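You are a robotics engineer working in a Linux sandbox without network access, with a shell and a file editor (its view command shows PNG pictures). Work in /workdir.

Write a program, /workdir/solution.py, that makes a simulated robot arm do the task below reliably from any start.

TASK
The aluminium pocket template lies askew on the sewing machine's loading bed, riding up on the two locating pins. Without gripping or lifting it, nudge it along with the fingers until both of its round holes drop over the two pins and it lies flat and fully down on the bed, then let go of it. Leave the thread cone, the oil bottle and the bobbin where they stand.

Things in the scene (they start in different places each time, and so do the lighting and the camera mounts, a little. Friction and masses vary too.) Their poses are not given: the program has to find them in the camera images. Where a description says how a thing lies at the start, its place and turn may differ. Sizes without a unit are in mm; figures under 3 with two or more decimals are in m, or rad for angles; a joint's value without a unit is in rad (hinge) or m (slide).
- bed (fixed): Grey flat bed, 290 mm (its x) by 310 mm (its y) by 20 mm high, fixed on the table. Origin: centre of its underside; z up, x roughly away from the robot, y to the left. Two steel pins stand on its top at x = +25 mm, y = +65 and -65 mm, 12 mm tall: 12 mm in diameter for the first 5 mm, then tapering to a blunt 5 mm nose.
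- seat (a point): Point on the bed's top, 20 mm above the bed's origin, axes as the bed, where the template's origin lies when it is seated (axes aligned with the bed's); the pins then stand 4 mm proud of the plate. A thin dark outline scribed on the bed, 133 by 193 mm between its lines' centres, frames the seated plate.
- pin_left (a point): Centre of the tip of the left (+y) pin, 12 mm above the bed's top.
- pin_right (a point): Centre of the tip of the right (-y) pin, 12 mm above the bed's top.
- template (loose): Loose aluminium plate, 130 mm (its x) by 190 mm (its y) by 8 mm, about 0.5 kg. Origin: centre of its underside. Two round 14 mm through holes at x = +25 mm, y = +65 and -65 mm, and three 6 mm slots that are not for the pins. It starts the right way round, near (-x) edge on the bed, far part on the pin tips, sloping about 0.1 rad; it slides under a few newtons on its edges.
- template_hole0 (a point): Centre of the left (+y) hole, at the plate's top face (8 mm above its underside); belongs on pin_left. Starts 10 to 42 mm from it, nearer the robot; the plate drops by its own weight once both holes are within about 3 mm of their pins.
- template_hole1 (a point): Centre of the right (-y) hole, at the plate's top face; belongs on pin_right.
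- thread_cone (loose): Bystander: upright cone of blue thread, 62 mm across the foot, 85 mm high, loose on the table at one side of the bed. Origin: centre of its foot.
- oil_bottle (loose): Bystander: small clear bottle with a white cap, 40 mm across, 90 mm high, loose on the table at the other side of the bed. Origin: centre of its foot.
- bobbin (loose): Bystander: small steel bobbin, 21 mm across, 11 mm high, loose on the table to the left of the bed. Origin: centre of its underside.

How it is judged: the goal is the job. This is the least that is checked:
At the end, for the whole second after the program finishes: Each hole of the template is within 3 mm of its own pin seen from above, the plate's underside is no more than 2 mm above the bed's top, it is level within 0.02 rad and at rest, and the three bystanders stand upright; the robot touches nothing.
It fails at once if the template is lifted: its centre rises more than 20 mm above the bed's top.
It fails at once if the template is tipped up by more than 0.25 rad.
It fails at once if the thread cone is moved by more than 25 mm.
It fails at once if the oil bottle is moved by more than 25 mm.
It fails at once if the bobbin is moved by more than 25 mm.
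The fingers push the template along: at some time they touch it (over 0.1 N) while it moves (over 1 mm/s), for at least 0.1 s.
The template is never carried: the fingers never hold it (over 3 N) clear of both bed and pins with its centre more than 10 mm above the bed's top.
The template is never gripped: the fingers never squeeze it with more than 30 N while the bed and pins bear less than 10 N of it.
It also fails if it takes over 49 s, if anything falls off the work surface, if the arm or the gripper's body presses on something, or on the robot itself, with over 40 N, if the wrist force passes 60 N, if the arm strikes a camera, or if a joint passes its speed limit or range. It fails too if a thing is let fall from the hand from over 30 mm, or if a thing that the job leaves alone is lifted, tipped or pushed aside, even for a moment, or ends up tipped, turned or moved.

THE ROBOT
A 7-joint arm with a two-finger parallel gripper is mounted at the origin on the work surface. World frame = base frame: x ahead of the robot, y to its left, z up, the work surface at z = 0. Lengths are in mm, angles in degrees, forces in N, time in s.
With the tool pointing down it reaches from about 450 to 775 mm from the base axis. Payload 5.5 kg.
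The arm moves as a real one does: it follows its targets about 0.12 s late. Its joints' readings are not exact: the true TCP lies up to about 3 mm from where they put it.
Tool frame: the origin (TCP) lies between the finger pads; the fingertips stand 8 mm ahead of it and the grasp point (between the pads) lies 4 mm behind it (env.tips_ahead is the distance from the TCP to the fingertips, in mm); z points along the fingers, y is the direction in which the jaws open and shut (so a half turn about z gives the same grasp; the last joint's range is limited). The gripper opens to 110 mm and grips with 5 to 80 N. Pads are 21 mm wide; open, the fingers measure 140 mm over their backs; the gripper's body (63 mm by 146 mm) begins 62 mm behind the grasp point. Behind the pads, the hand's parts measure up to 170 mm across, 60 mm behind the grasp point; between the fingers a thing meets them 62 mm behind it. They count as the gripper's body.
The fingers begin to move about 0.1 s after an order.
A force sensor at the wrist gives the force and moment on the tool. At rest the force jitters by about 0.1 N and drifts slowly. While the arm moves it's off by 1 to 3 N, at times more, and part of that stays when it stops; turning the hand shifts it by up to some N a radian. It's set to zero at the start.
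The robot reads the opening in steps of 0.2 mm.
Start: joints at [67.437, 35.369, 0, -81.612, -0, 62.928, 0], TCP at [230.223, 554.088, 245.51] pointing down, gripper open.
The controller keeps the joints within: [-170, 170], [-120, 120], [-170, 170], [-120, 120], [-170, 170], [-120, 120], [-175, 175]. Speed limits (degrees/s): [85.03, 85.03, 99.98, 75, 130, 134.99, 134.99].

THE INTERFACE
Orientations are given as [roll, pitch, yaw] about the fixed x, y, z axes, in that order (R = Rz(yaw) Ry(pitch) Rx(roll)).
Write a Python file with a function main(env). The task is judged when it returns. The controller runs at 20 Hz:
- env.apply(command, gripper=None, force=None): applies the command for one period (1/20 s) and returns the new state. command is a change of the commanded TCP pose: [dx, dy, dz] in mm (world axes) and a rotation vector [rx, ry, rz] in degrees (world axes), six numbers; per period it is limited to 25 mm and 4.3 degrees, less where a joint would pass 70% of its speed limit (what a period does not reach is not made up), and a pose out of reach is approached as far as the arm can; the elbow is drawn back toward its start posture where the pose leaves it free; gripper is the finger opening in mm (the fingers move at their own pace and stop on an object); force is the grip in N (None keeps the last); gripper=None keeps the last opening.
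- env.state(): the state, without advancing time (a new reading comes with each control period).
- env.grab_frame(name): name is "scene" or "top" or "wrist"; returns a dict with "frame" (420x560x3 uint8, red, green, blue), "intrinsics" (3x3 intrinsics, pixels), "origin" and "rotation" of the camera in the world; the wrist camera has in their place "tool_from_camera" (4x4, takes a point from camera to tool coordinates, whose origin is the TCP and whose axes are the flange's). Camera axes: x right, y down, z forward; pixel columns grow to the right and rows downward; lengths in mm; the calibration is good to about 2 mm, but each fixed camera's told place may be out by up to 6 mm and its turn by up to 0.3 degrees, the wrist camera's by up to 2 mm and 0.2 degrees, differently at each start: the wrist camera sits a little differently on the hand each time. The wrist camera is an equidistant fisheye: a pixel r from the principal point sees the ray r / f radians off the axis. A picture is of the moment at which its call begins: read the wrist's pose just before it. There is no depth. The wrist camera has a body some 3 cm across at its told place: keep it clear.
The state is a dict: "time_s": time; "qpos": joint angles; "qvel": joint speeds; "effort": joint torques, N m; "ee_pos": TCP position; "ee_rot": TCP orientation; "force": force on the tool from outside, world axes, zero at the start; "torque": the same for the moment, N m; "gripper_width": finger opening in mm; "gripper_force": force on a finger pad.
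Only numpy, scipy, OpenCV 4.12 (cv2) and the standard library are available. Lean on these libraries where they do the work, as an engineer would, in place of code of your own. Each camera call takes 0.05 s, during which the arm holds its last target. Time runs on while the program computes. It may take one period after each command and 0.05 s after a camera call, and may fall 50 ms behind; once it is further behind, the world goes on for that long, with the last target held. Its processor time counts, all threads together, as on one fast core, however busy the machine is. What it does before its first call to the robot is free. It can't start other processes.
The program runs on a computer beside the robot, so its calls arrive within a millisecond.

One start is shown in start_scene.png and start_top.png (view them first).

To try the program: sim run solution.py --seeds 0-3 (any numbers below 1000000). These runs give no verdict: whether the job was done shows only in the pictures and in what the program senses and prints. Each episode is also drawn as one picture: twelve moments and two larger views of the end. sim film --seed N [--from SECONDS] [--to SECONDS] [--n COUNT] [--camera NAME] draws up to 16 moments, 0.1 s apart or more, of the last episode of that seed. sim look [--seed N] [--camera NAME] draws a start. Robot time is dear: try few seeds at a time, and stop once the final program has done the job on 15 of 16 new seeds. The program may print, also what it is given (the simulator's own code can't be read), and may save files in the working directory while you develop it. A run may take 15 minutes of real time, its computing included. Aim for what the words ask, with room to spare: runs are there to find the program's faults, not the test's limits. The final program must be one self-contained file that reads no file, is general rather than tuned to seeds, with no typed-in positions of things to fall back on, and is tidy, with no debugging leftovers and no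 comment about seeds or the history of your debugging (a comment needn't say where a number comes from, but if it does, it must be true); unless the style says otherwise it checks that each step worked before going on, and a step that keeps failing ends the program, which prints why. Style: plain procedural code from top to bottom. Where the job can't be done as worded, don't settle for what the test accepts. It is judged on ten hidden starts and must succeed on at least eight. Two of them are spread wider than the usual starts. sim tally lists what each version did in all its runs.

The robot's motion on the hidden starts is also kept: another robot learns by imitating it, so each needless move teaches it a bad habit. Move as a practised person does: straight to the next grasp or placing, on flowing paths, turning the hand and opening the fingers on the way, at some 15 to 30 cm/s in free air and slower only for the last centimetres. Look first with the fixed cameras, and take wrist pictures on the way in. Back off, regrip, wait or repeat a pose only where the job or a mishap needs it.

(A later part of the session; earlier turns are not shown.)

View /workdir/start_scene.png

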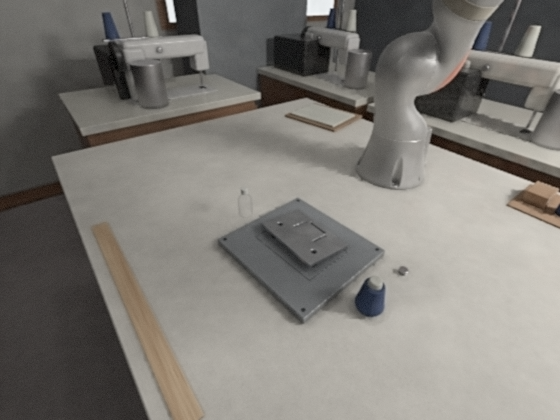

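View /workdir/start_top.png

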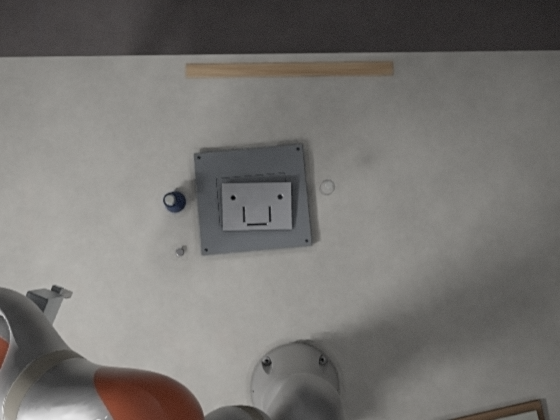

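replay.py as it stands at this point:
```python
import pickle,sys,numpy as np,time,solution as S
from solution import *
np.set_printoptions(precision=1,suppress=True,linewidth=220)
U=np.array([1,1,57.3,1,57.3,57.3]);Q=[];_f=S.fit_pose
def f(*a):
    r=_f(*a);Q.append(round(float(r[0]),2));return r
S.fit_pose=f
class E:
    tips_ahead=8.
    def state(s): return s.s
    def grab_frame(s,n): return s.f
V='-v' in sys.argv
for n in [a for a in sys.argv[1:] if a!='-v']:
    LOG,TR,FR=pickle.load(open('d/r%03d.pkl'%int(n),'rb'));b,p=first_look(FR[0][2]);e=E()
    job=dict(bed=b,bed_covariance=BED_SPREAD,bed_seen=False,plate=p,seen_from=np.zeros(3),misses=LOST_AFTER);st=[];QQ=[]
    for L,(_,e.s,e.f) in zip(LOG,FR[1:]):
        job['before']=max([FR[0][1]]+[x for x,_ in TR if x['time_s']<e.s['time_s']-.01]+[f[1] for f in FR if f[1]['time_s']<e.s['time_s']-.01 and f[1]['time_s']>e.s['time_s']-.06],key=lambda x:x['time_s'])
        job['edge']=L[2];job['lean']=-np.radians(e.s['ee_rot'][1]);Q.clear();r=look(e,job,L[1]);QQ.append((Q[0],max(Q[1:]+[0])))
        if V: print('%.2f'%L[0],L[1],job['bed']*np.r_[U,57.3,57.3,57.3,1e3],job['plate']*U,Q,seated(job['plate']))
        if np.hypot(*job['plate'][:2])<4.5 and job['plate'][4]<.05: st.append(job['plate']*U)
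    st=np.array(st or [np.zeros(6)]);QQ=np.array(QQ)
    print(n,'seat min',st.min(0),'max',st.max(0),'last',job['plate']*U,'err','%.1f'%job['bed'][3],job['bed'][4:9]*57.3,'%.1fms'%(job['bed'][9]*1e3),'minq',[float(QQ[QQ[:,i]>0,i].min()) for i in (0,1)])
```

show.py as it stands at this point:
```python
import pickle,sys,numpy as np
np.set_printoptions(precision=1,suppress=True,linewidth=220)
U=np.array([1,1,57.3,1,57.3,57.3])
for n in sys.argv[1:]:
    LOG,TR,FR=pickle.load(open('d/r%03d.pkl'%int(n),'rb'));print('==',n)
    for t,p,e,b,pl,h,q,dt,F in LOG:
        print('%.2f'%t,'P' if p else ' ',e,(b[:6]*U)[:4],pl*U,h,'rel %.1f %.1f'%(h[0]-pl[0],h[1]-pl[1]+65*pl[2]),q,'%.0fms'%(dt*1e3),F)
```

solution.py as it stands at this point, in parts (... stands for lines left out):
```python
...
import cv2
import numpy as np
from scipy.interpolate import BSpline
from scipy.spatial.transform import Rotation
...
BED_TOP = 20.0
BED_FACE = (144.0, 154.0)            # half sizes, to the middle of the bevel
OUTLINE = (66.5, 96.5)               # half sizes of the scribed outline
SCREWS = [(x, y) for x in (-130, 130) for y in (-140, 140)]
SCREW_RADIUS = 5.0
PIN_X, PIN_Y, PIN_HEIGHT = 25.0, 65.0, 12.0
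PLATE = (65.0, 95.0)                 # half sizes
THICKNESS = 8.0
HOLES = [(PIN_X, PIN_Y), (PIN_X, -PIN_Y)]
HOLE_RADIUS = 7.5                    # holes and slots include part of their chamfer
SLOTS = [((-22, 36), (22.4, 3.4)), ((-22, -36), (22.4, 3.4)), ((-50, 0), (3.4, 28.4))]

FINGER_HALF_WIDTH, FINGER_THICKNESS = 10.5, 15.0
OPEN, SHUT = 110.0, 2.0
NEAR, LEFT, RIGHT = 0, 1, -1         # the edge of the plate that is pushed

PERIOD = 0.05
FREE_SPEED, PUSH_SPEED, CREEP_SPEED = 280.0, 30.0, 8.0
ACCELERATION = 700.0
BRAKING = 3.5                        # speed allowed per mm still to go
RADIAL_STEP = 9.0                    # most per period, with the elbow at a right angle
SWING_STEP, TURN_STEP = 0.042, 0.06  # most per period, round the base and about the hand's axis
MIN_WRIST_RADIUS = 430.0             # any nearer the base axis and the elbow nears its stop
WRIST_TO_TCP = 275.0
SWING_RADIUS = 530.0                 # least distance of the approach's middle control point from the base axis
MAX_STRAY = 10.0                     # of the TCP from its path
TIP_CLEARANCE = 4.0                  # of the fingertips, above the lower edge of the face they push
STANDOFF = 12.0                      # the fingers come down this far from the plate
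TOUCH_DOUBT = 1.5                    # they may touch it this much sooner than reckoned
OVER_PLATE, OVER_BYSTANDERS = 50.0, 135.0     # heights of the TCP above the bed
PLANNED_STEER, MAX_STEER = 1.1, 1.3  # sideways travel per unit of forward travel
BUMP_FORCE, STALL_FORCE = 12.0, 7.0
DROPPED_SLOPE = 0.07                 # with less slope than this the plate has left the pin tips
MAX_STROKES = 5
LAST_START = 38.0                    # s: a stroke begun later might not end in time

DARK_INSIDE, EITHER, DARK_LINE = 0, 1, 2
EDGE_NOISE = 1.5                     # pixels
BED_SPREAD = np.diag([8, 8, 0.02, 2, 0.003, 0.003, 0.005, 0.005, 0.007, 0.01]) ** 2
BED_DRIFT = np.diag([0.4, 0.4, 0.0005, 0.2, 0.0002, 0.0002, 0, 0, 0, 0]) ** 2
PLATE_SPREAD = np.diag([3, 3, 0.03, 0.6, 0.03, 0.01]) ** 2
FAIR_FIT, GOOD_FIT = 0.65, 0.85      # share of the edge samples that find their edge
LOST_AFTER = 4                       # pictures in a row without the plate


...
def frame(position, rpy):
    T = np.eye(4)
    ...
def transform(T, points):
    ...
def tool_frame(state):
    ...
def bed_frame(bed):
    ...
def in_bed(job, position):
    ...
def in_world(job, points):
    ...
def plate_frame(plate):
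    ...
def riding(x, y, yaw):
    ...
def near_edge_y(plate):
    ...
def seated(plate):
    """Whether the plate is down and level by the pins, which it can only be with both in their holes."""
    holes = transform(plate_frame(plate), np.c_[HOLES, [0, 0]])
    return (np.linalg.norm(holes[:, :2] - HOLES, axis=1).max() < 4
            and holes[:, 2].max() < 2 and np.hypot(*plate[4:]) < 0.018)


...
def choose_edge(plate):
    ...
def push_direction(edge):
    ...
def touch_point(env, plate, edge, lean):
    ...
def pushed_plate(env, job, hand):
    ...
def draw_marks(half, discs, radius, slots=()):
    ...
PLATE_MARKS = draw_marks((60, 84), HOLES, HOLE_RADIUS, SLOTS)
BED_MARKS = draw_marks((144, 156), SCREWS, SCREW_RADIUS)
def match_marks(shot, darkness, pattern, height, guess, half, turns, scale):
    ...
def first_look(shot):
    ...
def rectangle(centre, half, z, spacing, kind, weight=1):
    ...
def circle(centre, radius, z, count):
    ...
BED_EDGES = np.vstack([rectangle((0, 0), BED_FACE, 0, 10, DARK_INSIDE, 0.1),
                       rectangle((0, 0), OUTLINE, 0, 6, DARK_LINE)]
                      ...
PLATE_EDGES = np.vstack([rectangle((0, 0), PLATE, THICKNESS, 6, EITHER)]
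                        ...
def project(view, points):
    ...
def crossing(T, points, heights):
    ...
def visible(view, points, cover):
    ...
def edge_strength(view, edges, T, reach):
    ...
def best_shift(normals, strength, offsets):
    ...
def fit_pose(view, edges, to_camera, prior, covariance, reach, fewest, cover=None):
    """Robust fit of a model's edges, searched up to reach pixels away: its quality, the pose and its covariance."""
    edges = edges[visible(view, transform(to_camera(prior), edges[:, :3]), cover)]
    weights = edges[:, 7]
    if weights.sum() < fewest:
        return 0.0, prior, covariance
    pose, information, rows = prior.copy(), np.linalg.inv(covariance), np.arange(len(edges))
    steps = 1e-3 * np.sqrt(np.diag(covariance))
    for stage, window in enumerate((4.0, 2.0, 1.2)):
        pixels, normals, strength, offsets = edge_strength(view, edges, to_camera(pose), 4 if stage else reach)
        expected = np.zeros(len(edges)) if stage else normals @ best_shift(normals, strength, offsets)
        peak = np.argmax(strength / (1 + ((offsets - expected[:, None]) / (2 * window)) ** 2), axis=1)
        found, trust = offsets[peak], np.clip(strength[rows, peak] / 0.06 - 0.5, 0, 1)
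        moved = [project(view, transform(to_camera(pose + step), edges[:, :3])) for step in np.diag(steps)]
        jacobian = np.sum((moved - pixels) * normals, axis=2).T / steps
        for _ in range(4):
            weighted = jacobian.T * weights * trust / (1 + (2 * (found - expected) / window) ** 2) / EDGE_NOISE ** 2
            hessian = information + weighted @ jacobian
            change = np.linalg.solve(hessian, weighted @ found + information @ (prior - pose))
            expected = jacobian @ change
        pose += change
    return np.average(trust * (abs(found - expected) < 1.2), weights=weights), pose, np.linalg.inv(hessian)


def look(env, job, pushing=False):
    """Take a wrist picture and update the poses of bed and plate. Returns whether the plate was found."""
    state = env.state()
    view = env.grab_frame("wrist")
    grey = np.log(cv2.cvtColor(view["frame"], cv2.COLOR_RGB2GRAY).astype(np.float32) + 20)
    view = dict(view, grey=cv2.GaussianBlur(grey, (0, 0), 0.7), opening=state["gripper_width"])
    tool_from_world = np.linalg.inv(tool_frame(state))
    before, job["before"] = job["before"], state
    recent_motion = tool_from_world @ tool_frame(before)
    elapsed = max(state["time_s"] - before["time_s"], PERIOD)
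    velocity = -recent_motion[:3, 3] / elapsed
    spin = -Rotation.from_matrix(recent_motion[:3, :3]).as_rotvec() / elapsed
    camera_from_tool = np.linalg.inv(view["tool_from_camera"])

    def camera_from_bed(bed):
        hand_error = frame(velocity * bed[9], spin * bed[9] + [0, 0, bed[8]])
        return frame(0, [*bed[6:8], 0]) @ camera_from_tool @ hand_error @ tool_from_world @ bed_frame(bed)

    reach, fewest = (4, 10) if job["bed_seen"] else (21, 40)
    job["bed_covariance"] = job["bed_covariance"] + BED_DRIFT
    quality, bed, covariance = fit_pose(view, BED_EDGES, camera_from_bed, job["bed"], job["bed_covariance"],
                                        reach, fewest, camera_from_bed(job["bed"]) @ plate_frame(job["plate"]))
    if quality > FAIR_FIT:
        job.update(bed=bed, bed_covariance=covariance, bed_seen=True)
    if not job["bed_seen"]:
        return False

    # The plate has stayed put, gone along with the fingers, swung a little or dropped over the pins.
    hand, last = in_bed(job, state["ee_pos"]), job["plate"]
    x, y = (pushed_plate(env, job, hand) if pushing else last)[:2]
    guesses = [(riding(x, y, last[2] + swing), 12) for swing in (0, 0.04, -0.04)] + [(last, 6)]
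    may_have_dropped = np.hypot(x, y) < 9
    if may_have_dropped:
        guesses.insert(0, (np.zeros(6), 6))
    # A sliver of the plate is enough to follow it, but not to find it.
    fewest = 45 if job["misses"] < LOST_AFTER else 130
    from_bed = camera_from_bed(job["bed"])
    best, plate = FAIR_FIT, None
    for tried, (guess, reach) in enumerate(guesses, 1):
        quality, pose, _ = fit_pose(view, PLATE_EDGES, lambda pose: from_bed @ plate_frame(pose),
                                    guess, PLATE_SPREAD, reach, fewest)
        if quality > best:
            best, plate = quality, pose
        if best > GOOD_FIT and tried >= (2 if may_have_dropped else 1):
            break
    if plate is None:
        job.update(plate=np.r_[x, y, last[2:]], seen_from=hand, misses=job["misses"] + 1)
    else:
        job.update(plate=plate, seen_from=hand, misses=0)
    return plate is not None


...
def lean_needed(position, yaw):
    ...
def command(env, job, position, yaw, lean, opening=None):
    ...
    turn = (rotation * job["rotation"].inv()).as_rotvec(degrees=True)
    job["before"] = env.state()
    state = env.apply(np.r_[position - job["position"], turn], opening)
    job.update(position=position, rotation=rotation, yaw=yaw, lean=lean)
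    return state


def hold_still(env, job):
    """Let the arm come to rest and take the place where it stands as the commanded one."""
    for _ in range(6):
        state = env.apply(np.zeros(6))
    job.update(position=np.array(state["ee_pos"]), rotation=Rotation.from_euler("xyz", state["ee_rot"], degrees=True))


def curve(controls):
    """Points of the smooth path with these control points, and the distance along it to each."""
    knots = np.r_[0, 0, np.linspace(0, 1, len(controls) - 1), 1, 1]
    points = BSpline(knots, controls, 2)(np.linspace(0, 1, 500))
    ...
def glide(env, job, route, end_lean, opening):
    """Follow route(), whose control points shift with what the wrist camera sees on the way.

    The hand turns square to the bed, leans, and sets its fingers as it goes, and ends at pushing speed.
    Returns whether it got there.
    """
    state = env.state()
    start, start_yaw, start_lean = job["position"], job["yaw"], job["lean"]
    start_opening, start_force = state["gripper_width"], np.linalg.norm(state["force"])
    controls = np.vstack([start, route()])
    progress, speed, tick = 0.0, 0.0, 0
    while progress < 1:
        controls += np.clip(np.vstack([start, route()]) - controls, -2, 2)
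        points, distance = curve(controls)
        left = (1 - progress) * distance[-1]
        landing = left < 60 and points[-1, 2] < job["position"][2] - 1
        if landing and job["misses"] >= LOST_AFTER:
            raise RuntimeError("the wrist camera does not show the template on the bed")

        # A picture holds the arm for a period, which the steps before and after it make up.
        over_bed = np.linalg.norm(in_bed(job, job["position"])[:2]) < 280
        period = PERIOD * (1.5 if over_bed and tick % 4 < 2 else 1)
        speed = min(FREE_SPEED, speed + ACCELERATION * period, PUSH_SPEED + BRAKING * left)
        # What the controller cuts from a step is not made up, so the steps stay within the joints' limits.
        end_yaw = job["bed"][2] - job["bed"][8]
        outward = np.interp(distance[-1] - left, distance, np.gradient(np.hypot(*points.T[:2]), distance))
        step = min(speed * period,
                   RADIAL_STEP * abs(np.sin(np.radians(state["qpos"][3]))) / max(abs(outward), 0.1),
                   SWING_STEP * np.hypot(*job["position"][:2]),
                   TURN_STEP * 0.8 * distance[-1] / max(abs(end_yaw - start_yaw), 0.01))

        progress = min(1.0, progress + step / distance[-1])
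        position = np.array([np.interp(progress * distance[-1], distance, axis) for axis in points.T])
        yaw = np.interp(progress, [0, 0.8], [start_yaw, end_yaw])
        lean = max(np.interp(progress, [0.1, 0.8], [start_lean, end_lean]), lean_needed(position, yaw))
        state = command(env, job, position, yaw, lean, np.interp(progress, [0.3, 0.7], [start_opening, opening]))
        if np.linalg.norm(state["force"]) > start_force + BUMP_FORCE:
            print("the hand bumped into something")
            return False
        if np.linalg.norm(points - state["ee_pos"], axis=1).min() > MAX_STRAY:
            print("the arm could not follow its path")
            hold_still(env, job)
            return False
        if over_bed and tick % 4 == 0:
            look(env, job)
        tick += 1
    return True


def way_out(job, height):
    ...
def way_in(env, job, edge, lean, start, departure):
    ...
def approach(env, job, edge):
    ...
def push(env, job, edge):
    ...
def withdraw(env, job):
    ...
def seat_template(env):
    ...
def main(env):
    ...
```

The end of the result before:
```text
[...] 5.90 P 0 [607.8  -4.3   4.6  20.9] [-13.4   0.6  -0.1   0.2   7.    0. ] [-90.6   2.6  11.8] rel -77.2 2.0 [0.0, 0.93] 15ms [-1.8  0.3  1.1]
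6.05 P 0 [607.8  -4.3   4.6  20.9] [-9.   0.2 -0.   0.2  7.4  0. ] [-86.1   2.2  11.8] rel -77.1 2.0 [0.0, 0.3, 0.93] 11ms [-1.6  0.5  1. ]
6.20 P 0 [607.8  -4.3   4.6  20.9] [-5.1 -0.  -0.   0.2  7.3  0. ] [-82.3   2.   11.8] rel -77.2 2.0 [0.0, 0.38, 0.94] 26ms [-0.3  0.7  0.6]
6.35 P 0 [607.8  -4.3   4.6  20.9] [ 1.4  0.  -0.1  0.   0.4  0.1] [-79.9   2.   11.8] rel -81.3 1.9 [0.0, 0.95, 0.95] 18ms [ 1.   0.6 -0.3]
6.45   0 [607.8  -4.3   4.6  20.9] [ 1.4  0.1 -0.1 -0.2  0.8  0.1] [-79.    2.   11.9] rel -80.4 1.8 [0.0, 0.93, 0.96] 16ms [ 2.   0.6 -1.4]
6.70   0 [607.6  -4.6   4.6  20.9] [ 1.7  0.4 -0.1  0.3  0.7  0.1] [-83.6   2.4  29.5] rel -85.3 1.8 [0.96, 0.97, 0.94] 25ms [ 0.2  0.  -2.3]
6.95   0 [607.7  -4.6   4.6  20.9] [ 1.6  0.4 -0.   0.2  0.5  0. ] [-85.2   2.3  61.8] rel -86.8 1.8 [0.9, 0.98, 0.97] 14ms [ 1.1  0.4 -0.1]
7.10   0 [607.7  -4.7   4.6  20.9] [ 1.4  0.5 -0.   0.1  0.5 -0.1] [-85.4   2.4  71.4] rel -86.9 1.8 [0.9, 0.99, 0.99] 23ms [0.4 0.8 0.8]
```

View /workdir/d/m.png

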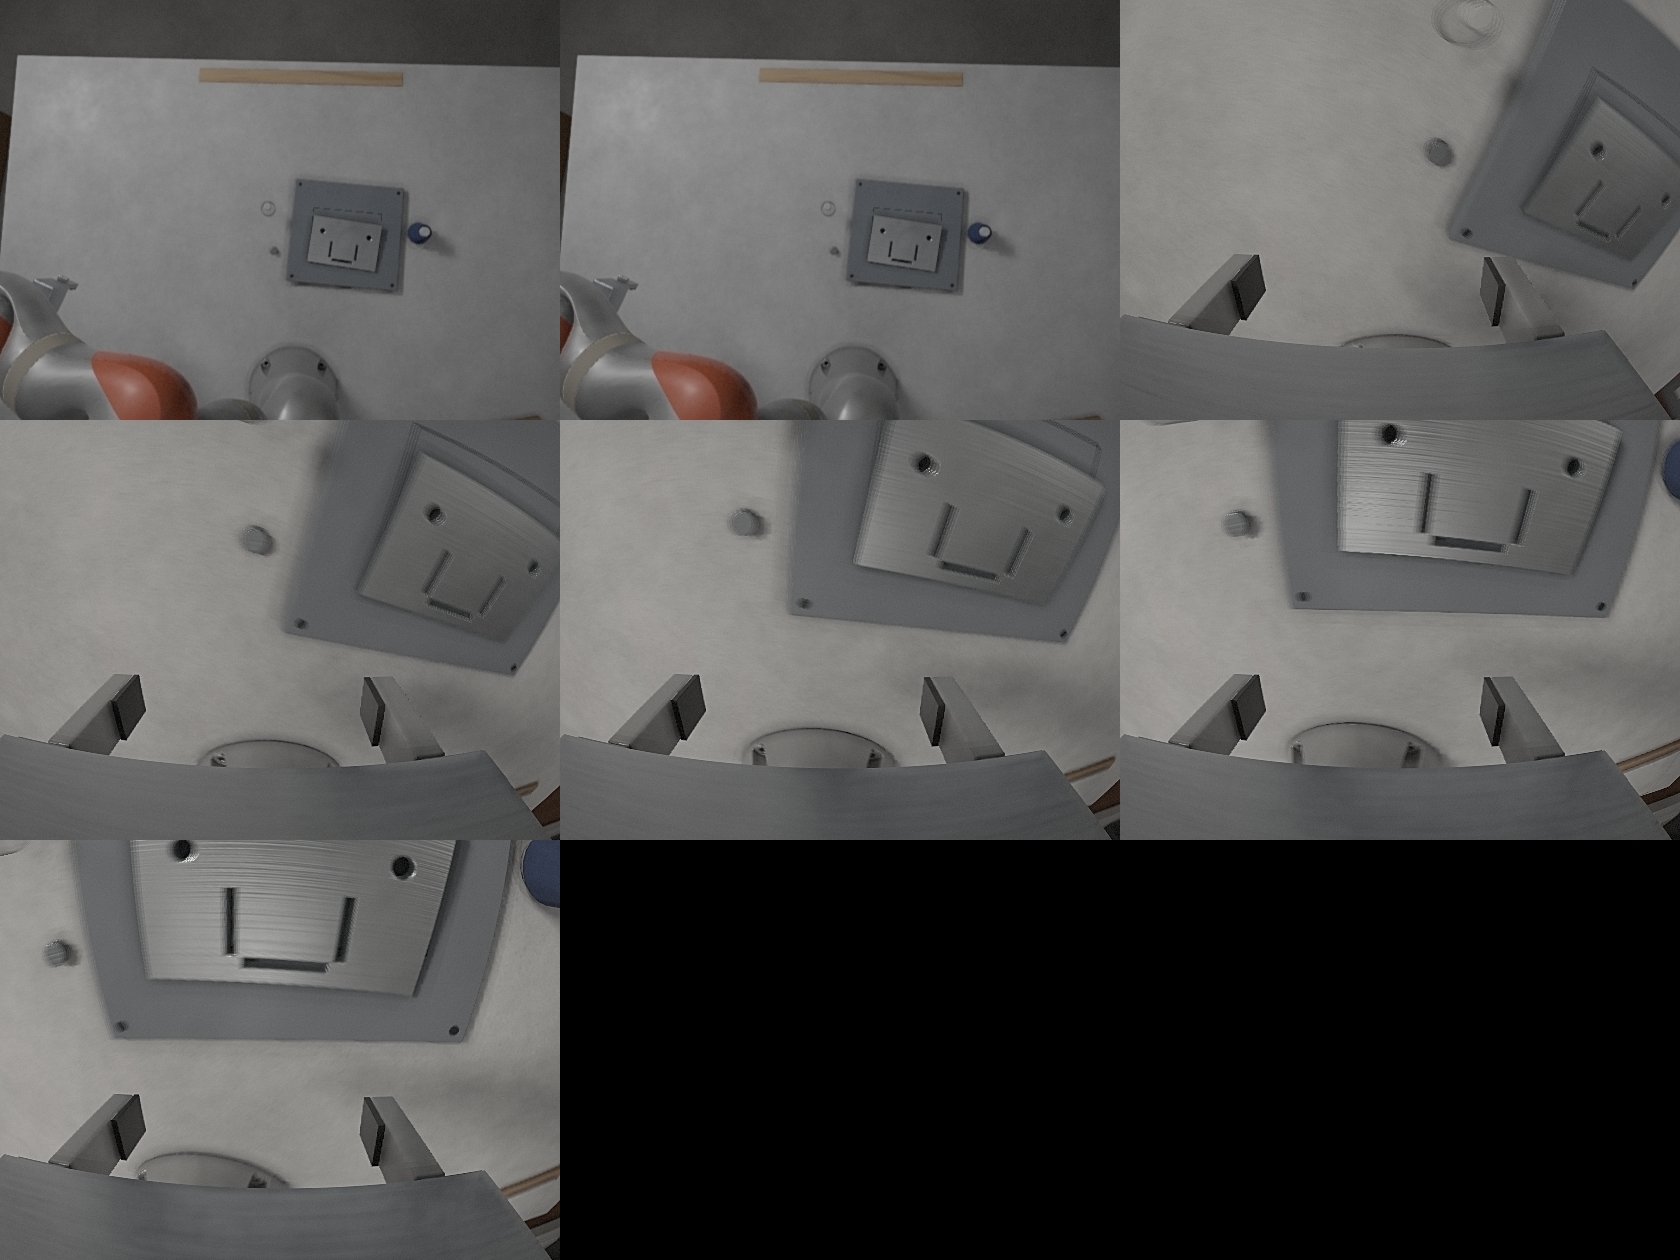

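```bash
cd /workdir; python3 - <<'E'
s=open('solution.py').read()
def R(a,b):
    global s
    assert s.count(a)==1,a
    s=s.replace(a,b)
R('''    reach, fewest = (4, 10) if job["bed_seen"] else (21, 40)''','''    reach, fewest = (3 if pushing else 9, 10) if job["bed_seen"] else (24, 22)''')
R("/ EDGE_NOISE ** 2",'/ view["noise"] ** 2')
R('''    view = env.grab_frame("wrist")
    grey = np.log(cv2.cvtColor(view["frame"], cv2.COLOR_RGB2GRAY).astype(np.float32) + 20)
    view = dict(view, grey=cv2.GaussianBlur(grey, (0, 0), 0.7), opening=state["gripper_width"])
''','''    shot = env.grab_frame("wrist")
''')
R('''    camera_from_tool = np.linalg.inv(view["tool_from_camera"])
''','''    camera_from_tool = np.linalg.inv(shot["tool_from_camera"])
    grey = np.log(cv2.cvtColor(shot["frame"], cv2.COLOR_RGB2GRAY).astype(np.float32) + 20)
    view = dict(shot, grey=cv2.GaussianBlur(grey, (0, 0), 0.7), opening=state["gripper_width"],
                noise=EDGE_NOISE + BLUR * np.linalg.norm(velocity))
''')
R("EDGE_NOISE = 1.5                     # pixels\n","EDGE_NOISE, BLUR = 1.5, 0.005        # pixels, and more pixels per mm/s of the hand's speed\n")
R("FREE_SPEED, PUSH_SPEED, CREEP_SPEED = 280.0, 30.0, 8.0","FREE_SPEED, SEARCH_SPEED, PUSH_SPEED, CREEP_SPEED = 280.0, 150.0, 30.0, 8.0")
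R("- controls, -2, 2)","- controls, -3, 3)")
R('''left < 60 and''','''left < 75 and''')
R('''            raise RuntimeError("the wrist camera does not show the template on the bed")
''','''            hold_still(env, job)
            speed = 0.0
            if not any(look(env, job) for _ in range(3)):
                raise RuntimeError("the wrist camera does not show the template on the bed")
            continue
''')
R('''        over_bed = np.linalg.norm(in_bed(job, job["position"])[:2]) < 280
''','''        from_seat = np.linalg.norm(in_bed(job, job["position"])[:2])
        over_bed = from_seat < 280
''')
R('''        speed = min(FREE_SPEED, speed''','''        # In dim light the pictures blur, so the hand eases off until the wrist camera has found the bed.
        cruise = FREE_SPEED if job["bed_seen"] else np.interp(from_seat, [170, 250], [SEARCH_SPEED, FREE_SPEED])
        speed = min(cruise, speed''')
open('solution.py','w').write(s)
E
python3 replay.py -v 17 | cut -c1-170; python3 replay.py 1 2 3 4 5 6 7 8 9 10 11 12 13 14 16 18;  (cat solution.py; cat harness.txt) > dev.py; sim run dev.py --seeds 1002; python3 show.py 19 | cut -c1-180
```

```text
2.10 False [ 441.5 -143.    -3.5   20.     0.     0.     0.     0.     0.     0. ] [-25.8   3.9  -3.5   0.    5.9   0. ] [0.46] False
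2.35 False [ 441.5 -143.    -3.5   20.     0.     0.     0.     0.     0.     0. ] [-25.8   3.9  -3.5   0.    5.9   0. ] [0.52] False
2.60 False [ 437.5 -140.8   -4.1   19.8   -0.    -0.    -0.    -0.     0.1    1.2] [-25.    5.7  -3.7   0.1   6.3  -0.1] [0.69, 0.84, 0.84, 0.8, 0.84] False
2.85 False [ 438.  -140.7   -4.1   19.8   -0.    -0.    -0.    -0.1    0.1    2.5] [-24.2   5.7  -3.6   0.2   8.   -0.1] [0.85, 0.87] False
3.10 False [ 438.8 -138.9   -4.    19.7   -0.    -0.    -0.    -0.     0.2    8.2] [-24.4   4.3  -3.6   0.2   7.   -0. ] [0.78, 0.91] False
17 seat min [0. 0. 0. 0. 0. 0.] max [0. 0. 0. 0. 0. 0.] last [-24.4   4.3  -3.6   0.2   7.   -0. ] err 19.7 [-0.  -0.  -0.  -0.   0.2] 8.2ms minq [0.46, 0.84]
1 seat min [ 1.4  0.4  0.  -0.4  0.  -0.1] max [ 1.8  0.4  0.1  0.3  1.  -0. ] last [ 1.8  0.4  0.1 -0.4  1.  -0.1] err 19.9 [-0.1 -0.   0.2 -0.1  0.3] -0.4ms minq [0.74, 0.9]
2 seat min [ 1.3  0.  -0.1 -0.1  0.2 -0.1] max [ 1.4  0.4 -0.   0.   0.3  0. ] last [ 1.4  0.4 -0.   0.   0.2 -0.1] err 20.2 [-0.1 -0.1  0.2  0.1  0.4] 0.4ms minq [0.67, 0.97]
3 seat min [ 1.   0.4  0.  -0.   0.1 -0.1] max [1.5 1.  0.2 0.5 1.2 0.1] last [ 1.3  0.6  0.1  0.2  0.5 -0.1] err 20.5 [-0.1 -0.   0.2 -0.2  0.3] 8.0ms minq [0.38, 0.75]
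4 seat min [0. 0. 0. 0. 0. 0.] max [0. 0. 0. 0. 0. 0.] last [-17.7 -20.2  -0.1  -0.2   6.5  -0.1] err 20.6 [-0.  -0.   0.1 -0.   0.4] -0.4ms minq [0.89, 0.98]
5 seat min [ 1.6  1.   0.   0.   0.4 -0. ] max [1.7 1.  0.1 0.2 0.6 0. ] last [1.6 1.  0.1 0.1 0.4 0. ] err 20.5 [-0.1 -0.   0.2 -0.1  0.3] 2.7ms minq [0.35, 0.89]
6 seat min [ 1.5  1.   0.  -0.1  0.4 -0.1] max [ 1.7  1.   0.   0.2  0.7 -0. ] last [ 1.7  1.   0.   0.2  0.4 -0.1] err 20.2 [-0.1  0.   0.2 -0.1  0.2] -0.8ms minq [0.71, 0.97]
7 seat min [ 0.9 -0.2 -0.2  0.   0.1 -0. ] max [ 1.7  0.2 -0.   0.2  0.4  0.1] last [ 1.6  0.2 -0.   0.1  0.4 -0. ] err 20.1 [-0.   0.   0.1 -0.1  0.3] 0.1ms minq [0.86, 0.89]
8 seat min [ 1.5  0.2 -0.  -0.   0.2 -0.1] max [1.7 0.4 0.  0.3 0.5 0.1] last [ 1.5  0.4  0.  -0.   0.5 -0. ] err 19.6 [-0.  -0.   0.  -0.1  0.3] 0.3ms minq [0.93, 0.81]
9 seat min [0. 0. 0. 0. 0. 0.] max [0. 0. 0. 0. 0. 0.] last [-18.1 -17.9   2.4  -0.2   6.2  -0.1] err 20.1 [-0.  -0.   0.2 -0.1  0.3] -1.3ms minq [0.91, 0.99]
10 seat min [ 1.4  0.5 -0.1 -0.3  0.1 -0.1] max [ 1.5  1.  -0.1  0.   0.6  0.2] last [ 1.4  1.  -0.1 -0.   0.2 -0.1] err 20.3 [-0.  -0.1  0.1  0.   0.4] 0.3ms minq [0.59, 0.89]
11 seat min [ 1.   0.9  0.   0.2  0.2 -0.1] max [ 1.6  1.1  0.1  0.7  1.3 -0. ] last [ 1.6  0.9  0.   0.2  0.5 -0.1] err 20.5 [-0.1  0.   0.  -0.2  0.3] 3.4ms minq [0.54, 0.86]
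12 seat min [ 1.  -0.8 -0.2  0.2  0.5 -0. ] max [ 1.6 -0.3 -0.   0.4  1.6  0.2] last [ 1.6 -0.3 -0.2  0.2  0.7 -0. ] err 19.5 [-0.  -0.  -0.  -0.   0.3] 4.3ms minq [0.54, 0.83]
13 seat min [ 1.4  0.1 -0.   0.   0.3 -0.1] max [ 1.5  0.4 -0.   0.1  0.5  0.1] last [ 1.5  0.4 -0.   0.1  0.5 -0.1] err 19.7 [-0.1 -0.   0.3 -0.1  0.2] -0.6ms minq [0.56, 0.96]
14 seat min [ 0.1  0.2  0.4 -0.2 -0.2 -0. ] max [ 0.3  0.4  0.5 -0.1  0.1  0.1] last [ 0.3  0.3  0.5 -0.2  0.  -0. ] err 19.2 [-0.1 -0.1  0.1  0.   0.3] -0.5ms minq [0.6, 0.86]
16 seat min [-0.2 -0.2 -0.9 -0.2 -0.3 -0. ] max [0.4 1.7 0.8 0.4 1.7 0.2] last [ 0.4  1.4 -0.7  0.   0.3  0. ] err 20.5 [-0.1 -0.1  0.2  0.   0.3] 4.8ms minq [0.33, 0.78]
18 seat min [ 1.5 -0.1 -0.1 -0.2  0.6 -0.1] max [ 1.7  0.4 -0.   0.2  0.9  0.1] last [ 1.5  0.4 -0.   0.1  0.6 -0.1] err 20.7 [-0.   0.   0.2 -0.1  0.2] 7.5ms minq [0.31, 0.72]
seed 1002: ran (7.35 s)
  peaks (forces smoothed over 0.04 s; joint_speed as a share of its limit): {'wrist_N': 4.49, 'joint_speed': 0.39}
  printed:
    top [ 441.5 -143.    -3.5] [-25.8   3.9  -3.5]
    push 0 3.8-5.1 [-24.6   3.6  -3.4] -> [ 1.8  0.7 -0.   0.4  0.4 -0.1]
    the template is seated: seen at (1.9, 0.7) mm, sloping 0.011 rad
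    d/r019.pkl end [ 1.86  0.67  0.06  0.11  0.65 -0.03]
    drift [ 0.02 -0.   -0.03] z 20.2 tau 9 maxcpu 49
seed 1002 drawn, picture: /workdir/pics/film_31_1002.png
1 run
== 19
2.10   0 [ 441.5 -143.    -3.5   20. ] [-25.8   3.9  -3.5   0.    5.9   0. ] [-82.7 247.6 158.3] rel -56.9 239.7 [0.46] 15ms [-2.3  0.6  1. ]
2.35   0 [ 437.6 -140.5   -4.2   20.2] [-25.6   4.7  -3.5   0.    5.3  -0.2] [-89.1 187.8 152.4] rel -63.6 179.2 [0.75, 0.84, 0.83, 0.84, 0.84] 49ms [-1.3 -0.3  1.1]
2.60   0 [ 437.6 -140.5   -4.2   20.2] [-24.9   5.7  -3.2   0.1   6.3  -0.1] [-99.5 135.6 147. ] rel -74.5 126.3 [0.65, 0.83, 0.84, 0.81, 0.83] 38ms [-1.3 -0.  -0.7]
2.85   0 [ 438.3 -140.    -4.2   20.1] [-24.2   5.4  -3.4   0.2   7.4  -0.1] [-107.    80.8  140.1] rel -82.8 71.6 [0.95, 0.89] 24ms [-2.7 -1.2  1.2]
3.10   0 [ 439.  -138.8   -4.1   20.1] [-24.3   4.2  -3.4   0.2   7.3  -0. ] [-112.9   31.5  115.9] rel -88.7 23.5 [0.71, 0.9] 29ms [-1.2 -4.   2.2]
3.35   0 [ 439.1 -138.6   -4.1   20.2] [-24.5   3.7  -3.5   0.3   7.1   0.1] [-114.5   16.3   65.5] rel -90.0 8.6 [0.69, 0.86] 24ms [-2.5  0.3  0.6]
3.60   0 [ 439.3 -138.3   -4.1   20.2] [-24.6   3.6  -3.4   0.5   6.5   0. ] [-115.1   15.1   25.7] rel -90.4 7.6 [0.84, 0.84, 0.85, 0.84, 0.83] 44ms [-4. -1. -1.]
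3.85 P 0 [ 439.6 -138.1   -4.1   20.4] [-25.    3.3  -3.6   0.5   6.2   0.2] [-107.7   14.5   15. ] rel -82.7 7.2 [0.96, 0.92] 18ms [-1.8 -0.5 -0.1]
4.00 P 0 [ 439.6 -138.    -4.1   20.3] [-24.9   3.1  -3.5   0.6   6.2   0.1] [-104.    13.4   14.8] rel -79.1 6.2 [1.0, 0.9] 27ms [-2.9 -0.9  0.1]
4.15 P 0 [ 439.7 -138.    -4.1   20.3] [-22.8   3.   -2.2   0.5   6.3   0.1] [-99.8  11.6  14.8] rel -77.0 6.0 [0.99, 0.9] 23ms [-3.5 -1.  -0.4]
4.30 P 0 [ 439.7 -137.9   -4.1   20.3] [-20.1   3.4  -0.4   0.4   6.5   0. ] [-95.3   9.9  14.8] rel -75.2 6.0 [0.99, 0.89] 19ms [-3.8 -0.9  0.2]
4.45 P 0 [ 439.7 -137.8   -4.1   20.3] [-16.    2.3  -0.1   0.3   6.7   0. ] [-90.9   8.5  14.8] rel -74.9 6.1 [1.0, 0.9] 20ms [-4.3 -0.8  0.1]
4.60 P 0 [ 439.8 -137.8   -4.1   20.3] [-11.5   1.1  -0.    0.3   7.   -0. ] [-86.4   7.2  14.8] rel -74.9 6.1 [1.0, 0.9] 23ms [-4.3 -0.4  0.1]
4.75 P 0 [ 439.7 -137.8   -4.1   20.2] [-7.   0.2 -0.1  0.4  7.3  0. ] [-82.    6.4  14.8] rel -75.0 6.1 [1.0, 0.36, 0.91] 32ms [-3.7 -1.2  0.5]
4.90 P 0 [ 439.7 -137.7   -4.1   20.2] [0.5 0.5 0.1 0.8 1.1 0.1] [-78.7   6.1  14.8] rel -79.2 5.7 [1.0, 0.86, 0.76] 25ms [-1.7 -0.9 -0.2]
5.05 P 0 [ 439.6 -137.7   -4.1   20.2] [ 1.8  0.7 -0.   0.4  0.4 -0.1] [-77.1   6.   14.9] rel -78.8 5.3 [1.0, 0.99, 0.83] 29ms [-2.  -1.   0.3]
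5.15   0 [ 439.5 -137.7   -4.1   20.2] [ 1.8  0.7 -0.   0.5  0.4 -0. ] [-76.9   6.   15. ] rel -78.7 5.2 [1.0, 0.99, 0.78] 34ms [-1.5 -0.8 -1.3]
5.40   0 [ 439.5 -137.7   -4.1   20.1] [ 2.   0.7 -0.1 -0.2  2.4 -0.1] [-82.    6.1  32.7] rel -84.0 5.3 [0.99, 0.82, 0.86] 21ms [-2.6 -0.6 -2.6]
5.65   0 [ 439.6 -137.7   -4.1   20.2] [ 1.9  0.7  0.   0.3  0.8 -0. ] [-83.7   6.   63.2] rel -85.6 5.4 [0.96, 0.99, 0.97] 28ms [-2.3 -0.2  0.2]
5.75   0 [ 439.8 -137.7   -4.1   20.2] [ 1.9  0.7  0.1  0.1  0.7 -0. ] [-83.9   6.   69.9] rel -85.8 5.4 [0.96, 1.0, 1.0] 25ms [-2.3 -0.8  0.1]
```

```bash
cd /workdir; sed -i 's/np.hypot(\*plate\[4:\]) < 0.018/np.hypot(*plate[4:]) < 0.02/' solution.py; python3 -m pyflakes solution.py 2>/dev/null; awk 'length>120' solution.py; sim run solution.py --seeds 2000-2007 | grep -v -e drawn -e printed
```

```text
seed 2000: ran (6.15 s)
  peaks (forces smoothed over 0.04 s; joint_speed as a share of its limit): {'wrist_N': 5.53, 'joint_speed': 0.39}
    the template is seated: seen at (1.3, -0.1) mm, sloping 0.007 rad
seed 2001: ran (6.85 s)
  peaks (forces smoothed over 0.04 s; joint_speed as a share of its limit): {'wrist_N': 4.96, 'joint_speed': 0.42}
    the template is seated: seen at (1.6, 0.5) mm, sloping 0.013 rad
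seed 2002: ran (5.7 s)
  peaks (forces smoothed over 0.04 s; joint_speed as a share of its limit): {'wrist_N': 4.78, 'joint_speed': 0.41}
    the template is seated: seen at (1.5, 0.1) mm, sloping 0.003 rad
seed 2003: ran (6.5 s)
  peaks (forces smoothed over 0.04 s; joint_speed as a share of its limit): {'wrist_N': 5.19, 'joint_speed': 0.41}
    the template is seated: seen at (1.2, 0.4) mm, sloping 0.003 rad
seed 2004: ran (6.75 s)
  peaks (forces smoothed over 0.04 s; joint_speed as a share of its limit): {'wrist_N': 5.3, 'joint_speed': 0.42}
    the template is seated: seen at (1.2, 0.2) mm, sloping 0.005 rad
seed 2005: ran (6.5 s)
  peaks (forces smoothed over 0.04 s; joint_speed as a share of its limit): {'wrist_N': 5.54, 'joint_speed': 0.4}
    the template is seated: seen at (1.4, 0.5) mm, sloping 0.006 rad
seed 2006: ran (5.9 s)
  peaks (forces smoothed over 0.04 s; joint_speed as a share of its limit): {'wrist_N': 5.59, 'joint_speed': 0.34}
    the template is seated: seen at (1.4, 0.7) mm, sloping 0.006 rad
seed 2007: ran (6.3 s)
  peaks (forces smoothed over 0.04 s; joint_speed as a share of its limit): {'wrist_N': 5.39, 'joint_speed': 0.39}
    the template is seated: seen at (1.3, 0.6) mm, sloping 0.008 rad
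8 run
```

```bash
cd /workdir; sim run solution.py --seeds 2008-2015 | grep -v -e drawn -e printed; sim tally | tail -4; python3 - <<'E'
import cv2,glob,numpy as np
ims=[]
for s in range(2000,2016):
    i=cv2.imread(glob.glob(f'pics/film_*_{s}.png')[0]);a=cv2.resize(i[675:1025,:600],(480,280),interpolation=cv2.INTER_AREA);cv2.putText(a,str(s),(400,270),0,.7,(0,255,255),2);ims.append(a)
cv2.imwrite('d/m.png',np.vstack([np.hstack(ims[i:i+4]) for i in range(0,16,4)]))
E
cp pics/film_*_2009.png d/m2.png
```

View /workdir/d/m.png

View /workdir/d/m2.png

```text
seed 2008: ran (6.5 s)
  peaks (forces smoothed over 0.04 s; joint_speed as a share of its limit): {'wrist_N': 5.3, 'joint_speed': 0.38}
    the template is seated: seen at (1.3, 0.8) mm, sloping 0.007 rad
seed 2009: ran (6.25 s)
  peaks (forces smoothed over 0.04 s; joint_speed as a share of its limit): {'wrist_N': 5.27, 'joint_speed': 0.38}
    the template is seated: seen at (1.5, 0.0) mm, sloping 0.004 rad
seed 2010: ran (6.2 s)
  peaks (forces smoothed over 0.04 s; joint_speed as a share of its limit): {'wrist_N': 5.52, 'joint_speed': 0.42}
    the template is seated: seen at (1.5, -0.3) mm, sloping 0.009 rad
seed 2011: ran (6.85 s)
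  peaks (forces smoothed over 0.04 s; joint_speed as a share of its limit): {'wrist_N': 4.63, 'joint_speed': 0.44}
    the template is seated: seen at (1.3, 0.5) mm, sloping 0.010 rad
seed 2012: ran (6.4 s)
  peaks (forces smoothed over 0.04 s; joint_speed as a share of its limit): {'wrist_N': 5.21, 'joint_speed': 0.41}
    the template is seated: seen at (1.6, 0.8) mm, sloping 0.011 rad
seed 2013: ran (6.85 s)
  peaks (forces smoothed over 0.04 s; joint_speed as a share of its limit): {'wrist_N': 4.97, 'joint_speed': 0.5}
    the template is seated: seen at (1.6, 0.6) mm, sloping 0.006 rad
seed 2014: ran (8.55 s)
  peaks (forces smoothed over 0.04 s; joint_speed as a share of its limit): {'wrist_N': 5.37, 'joint_speed': 0.42}
    the template is seated: seen at (1.3, 0.5) mm, sloping 0.005 rad
seed 2015: ran (7.3 s)
  peaks (forces smoothed over 0.04 s; joint_speed as a share of its limit): {'wrist_N': 4.73, 'joint_speed': 0.48}
    the template is seated: seen at (1.7, -0.0) mm, sloping 0.003 rad
8 run
version 12, solution.py: 8 runs, on seeds 1000-1007; peak wrist force 6 N, highest fall 2 mm, largest shift of a thing to be left alone 0 mm
version 13, dev.py: 2 runs, on seeds 1002,1005; peak wrist force 6 N, highest fall 1 mm, largest shift of a thing to be left alone 0 mm
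version 14, dev.py: 1 runs, on seeds 1002; peak wrist force 4 N, highest fall 2 mm, largest shift of a thing to be left alone 0 mm
version 15, solution.py as it stands: 16 runs, on seeds 2000-2015; peak wrist force 6 N, highest fall 2 mm, largest shift of a thing to be left alone 0 mm
```

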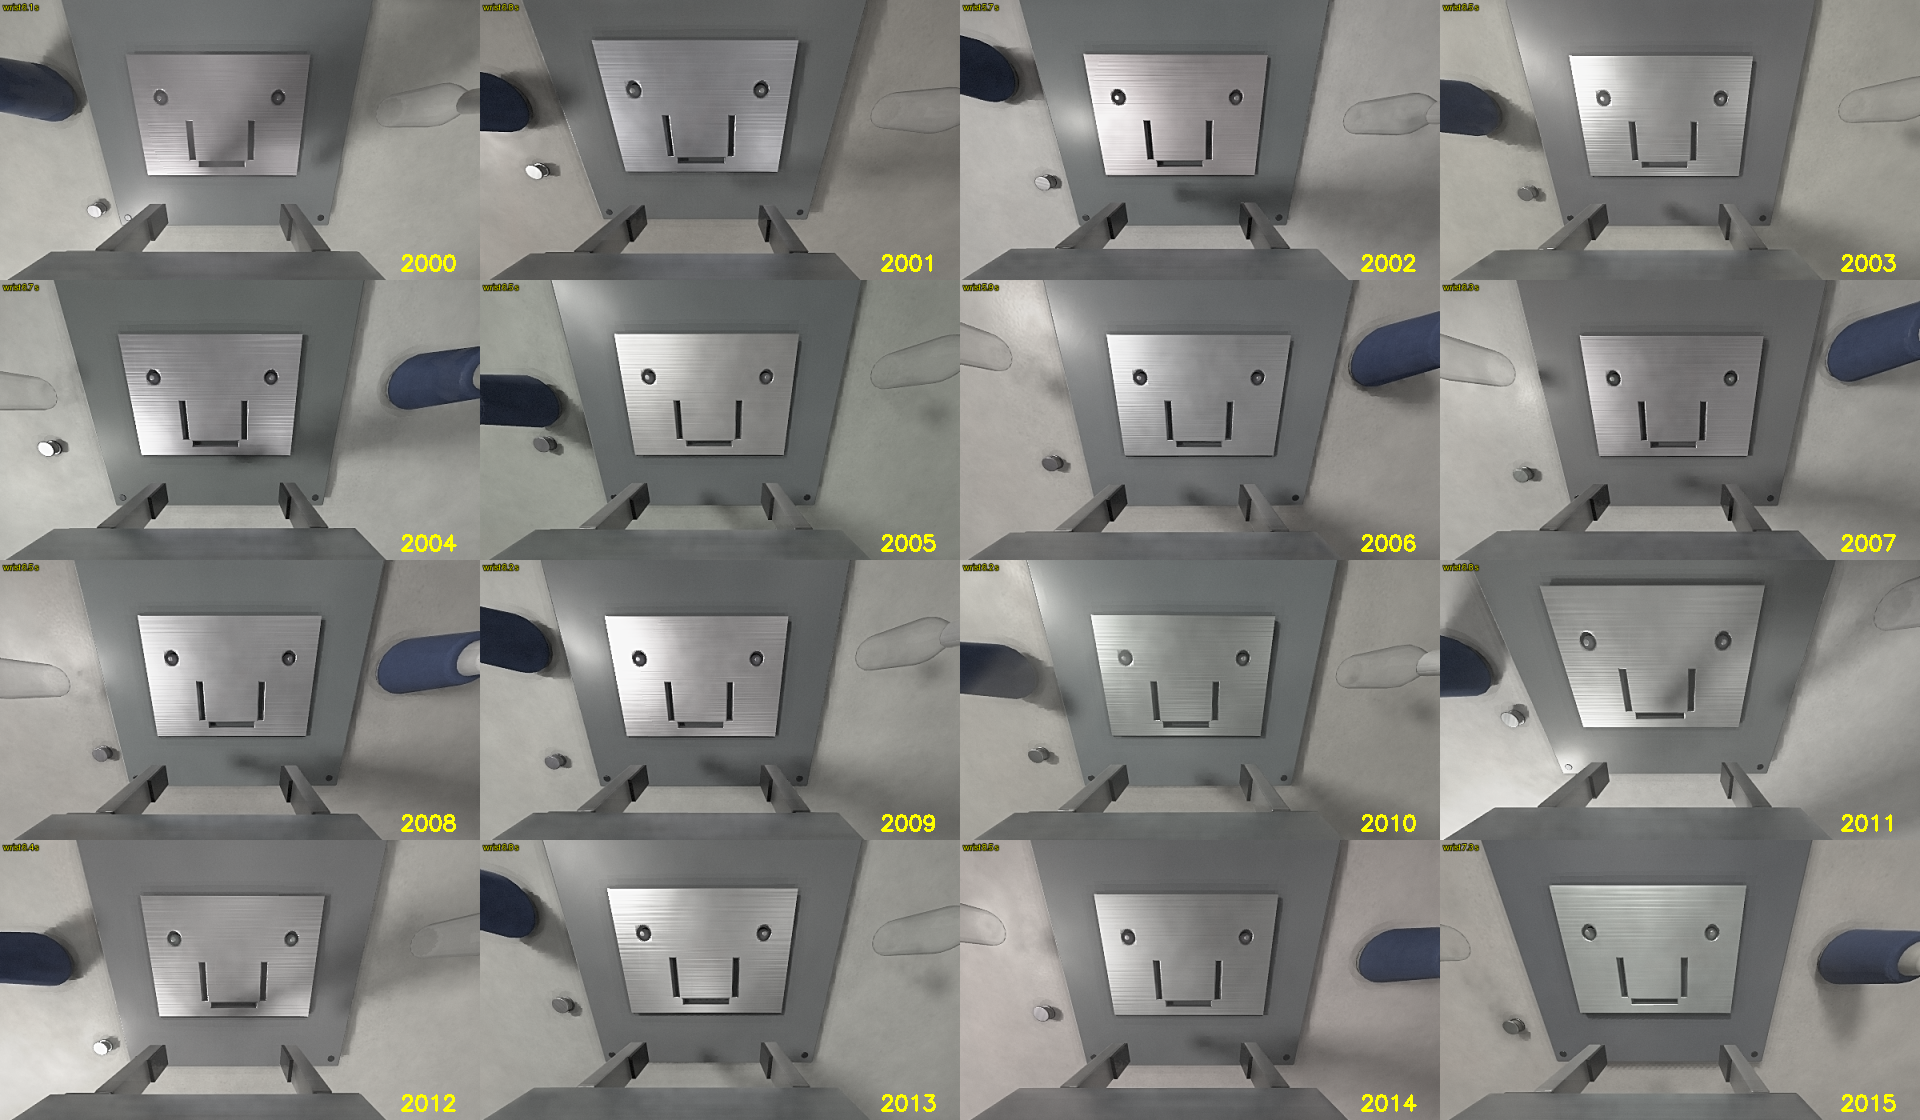

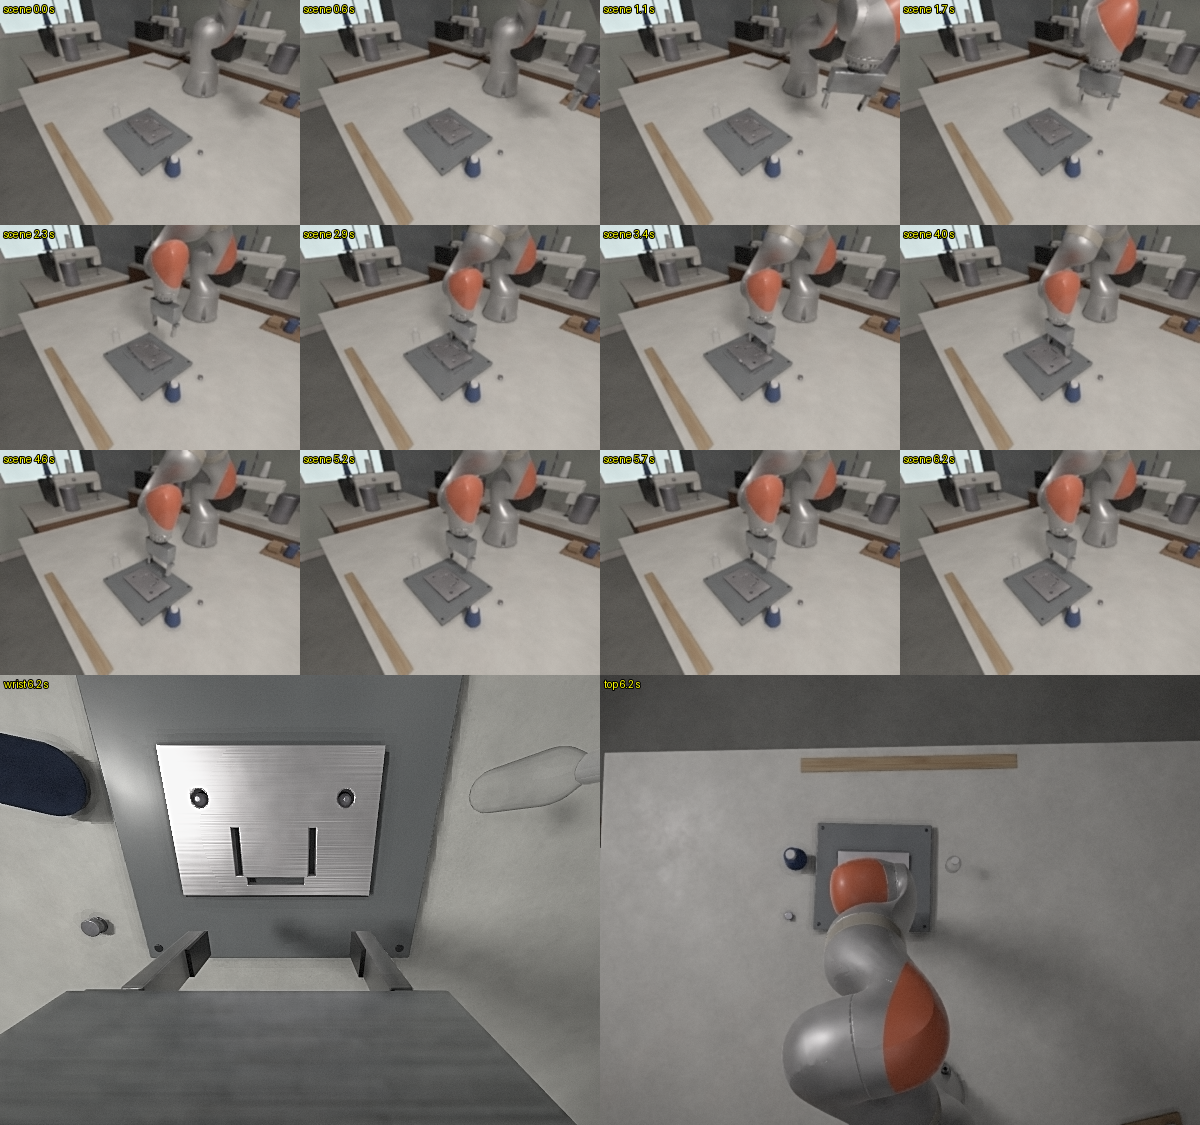

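```bash
cd /workdir; sim film --seed 2014 --from 2 --to 7.5 --n 12 --camera wrist; cp $(ls -t pics/part_* | head -1) d/m.png; grep -n -i -E "seed|debug|pickle|open\(" solution.py; wc -l solution.py
```

View /workdir/d/m.png

```text
picture: /workdir/pics/part_1_2014.png
563 solution.py
```

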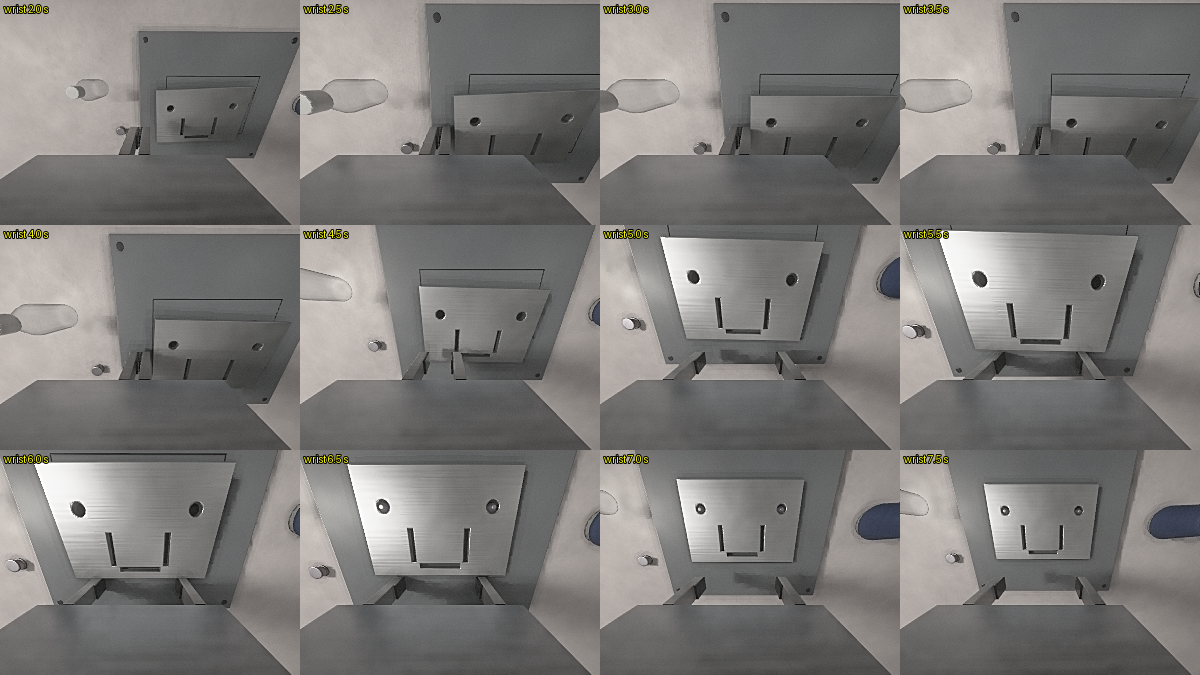

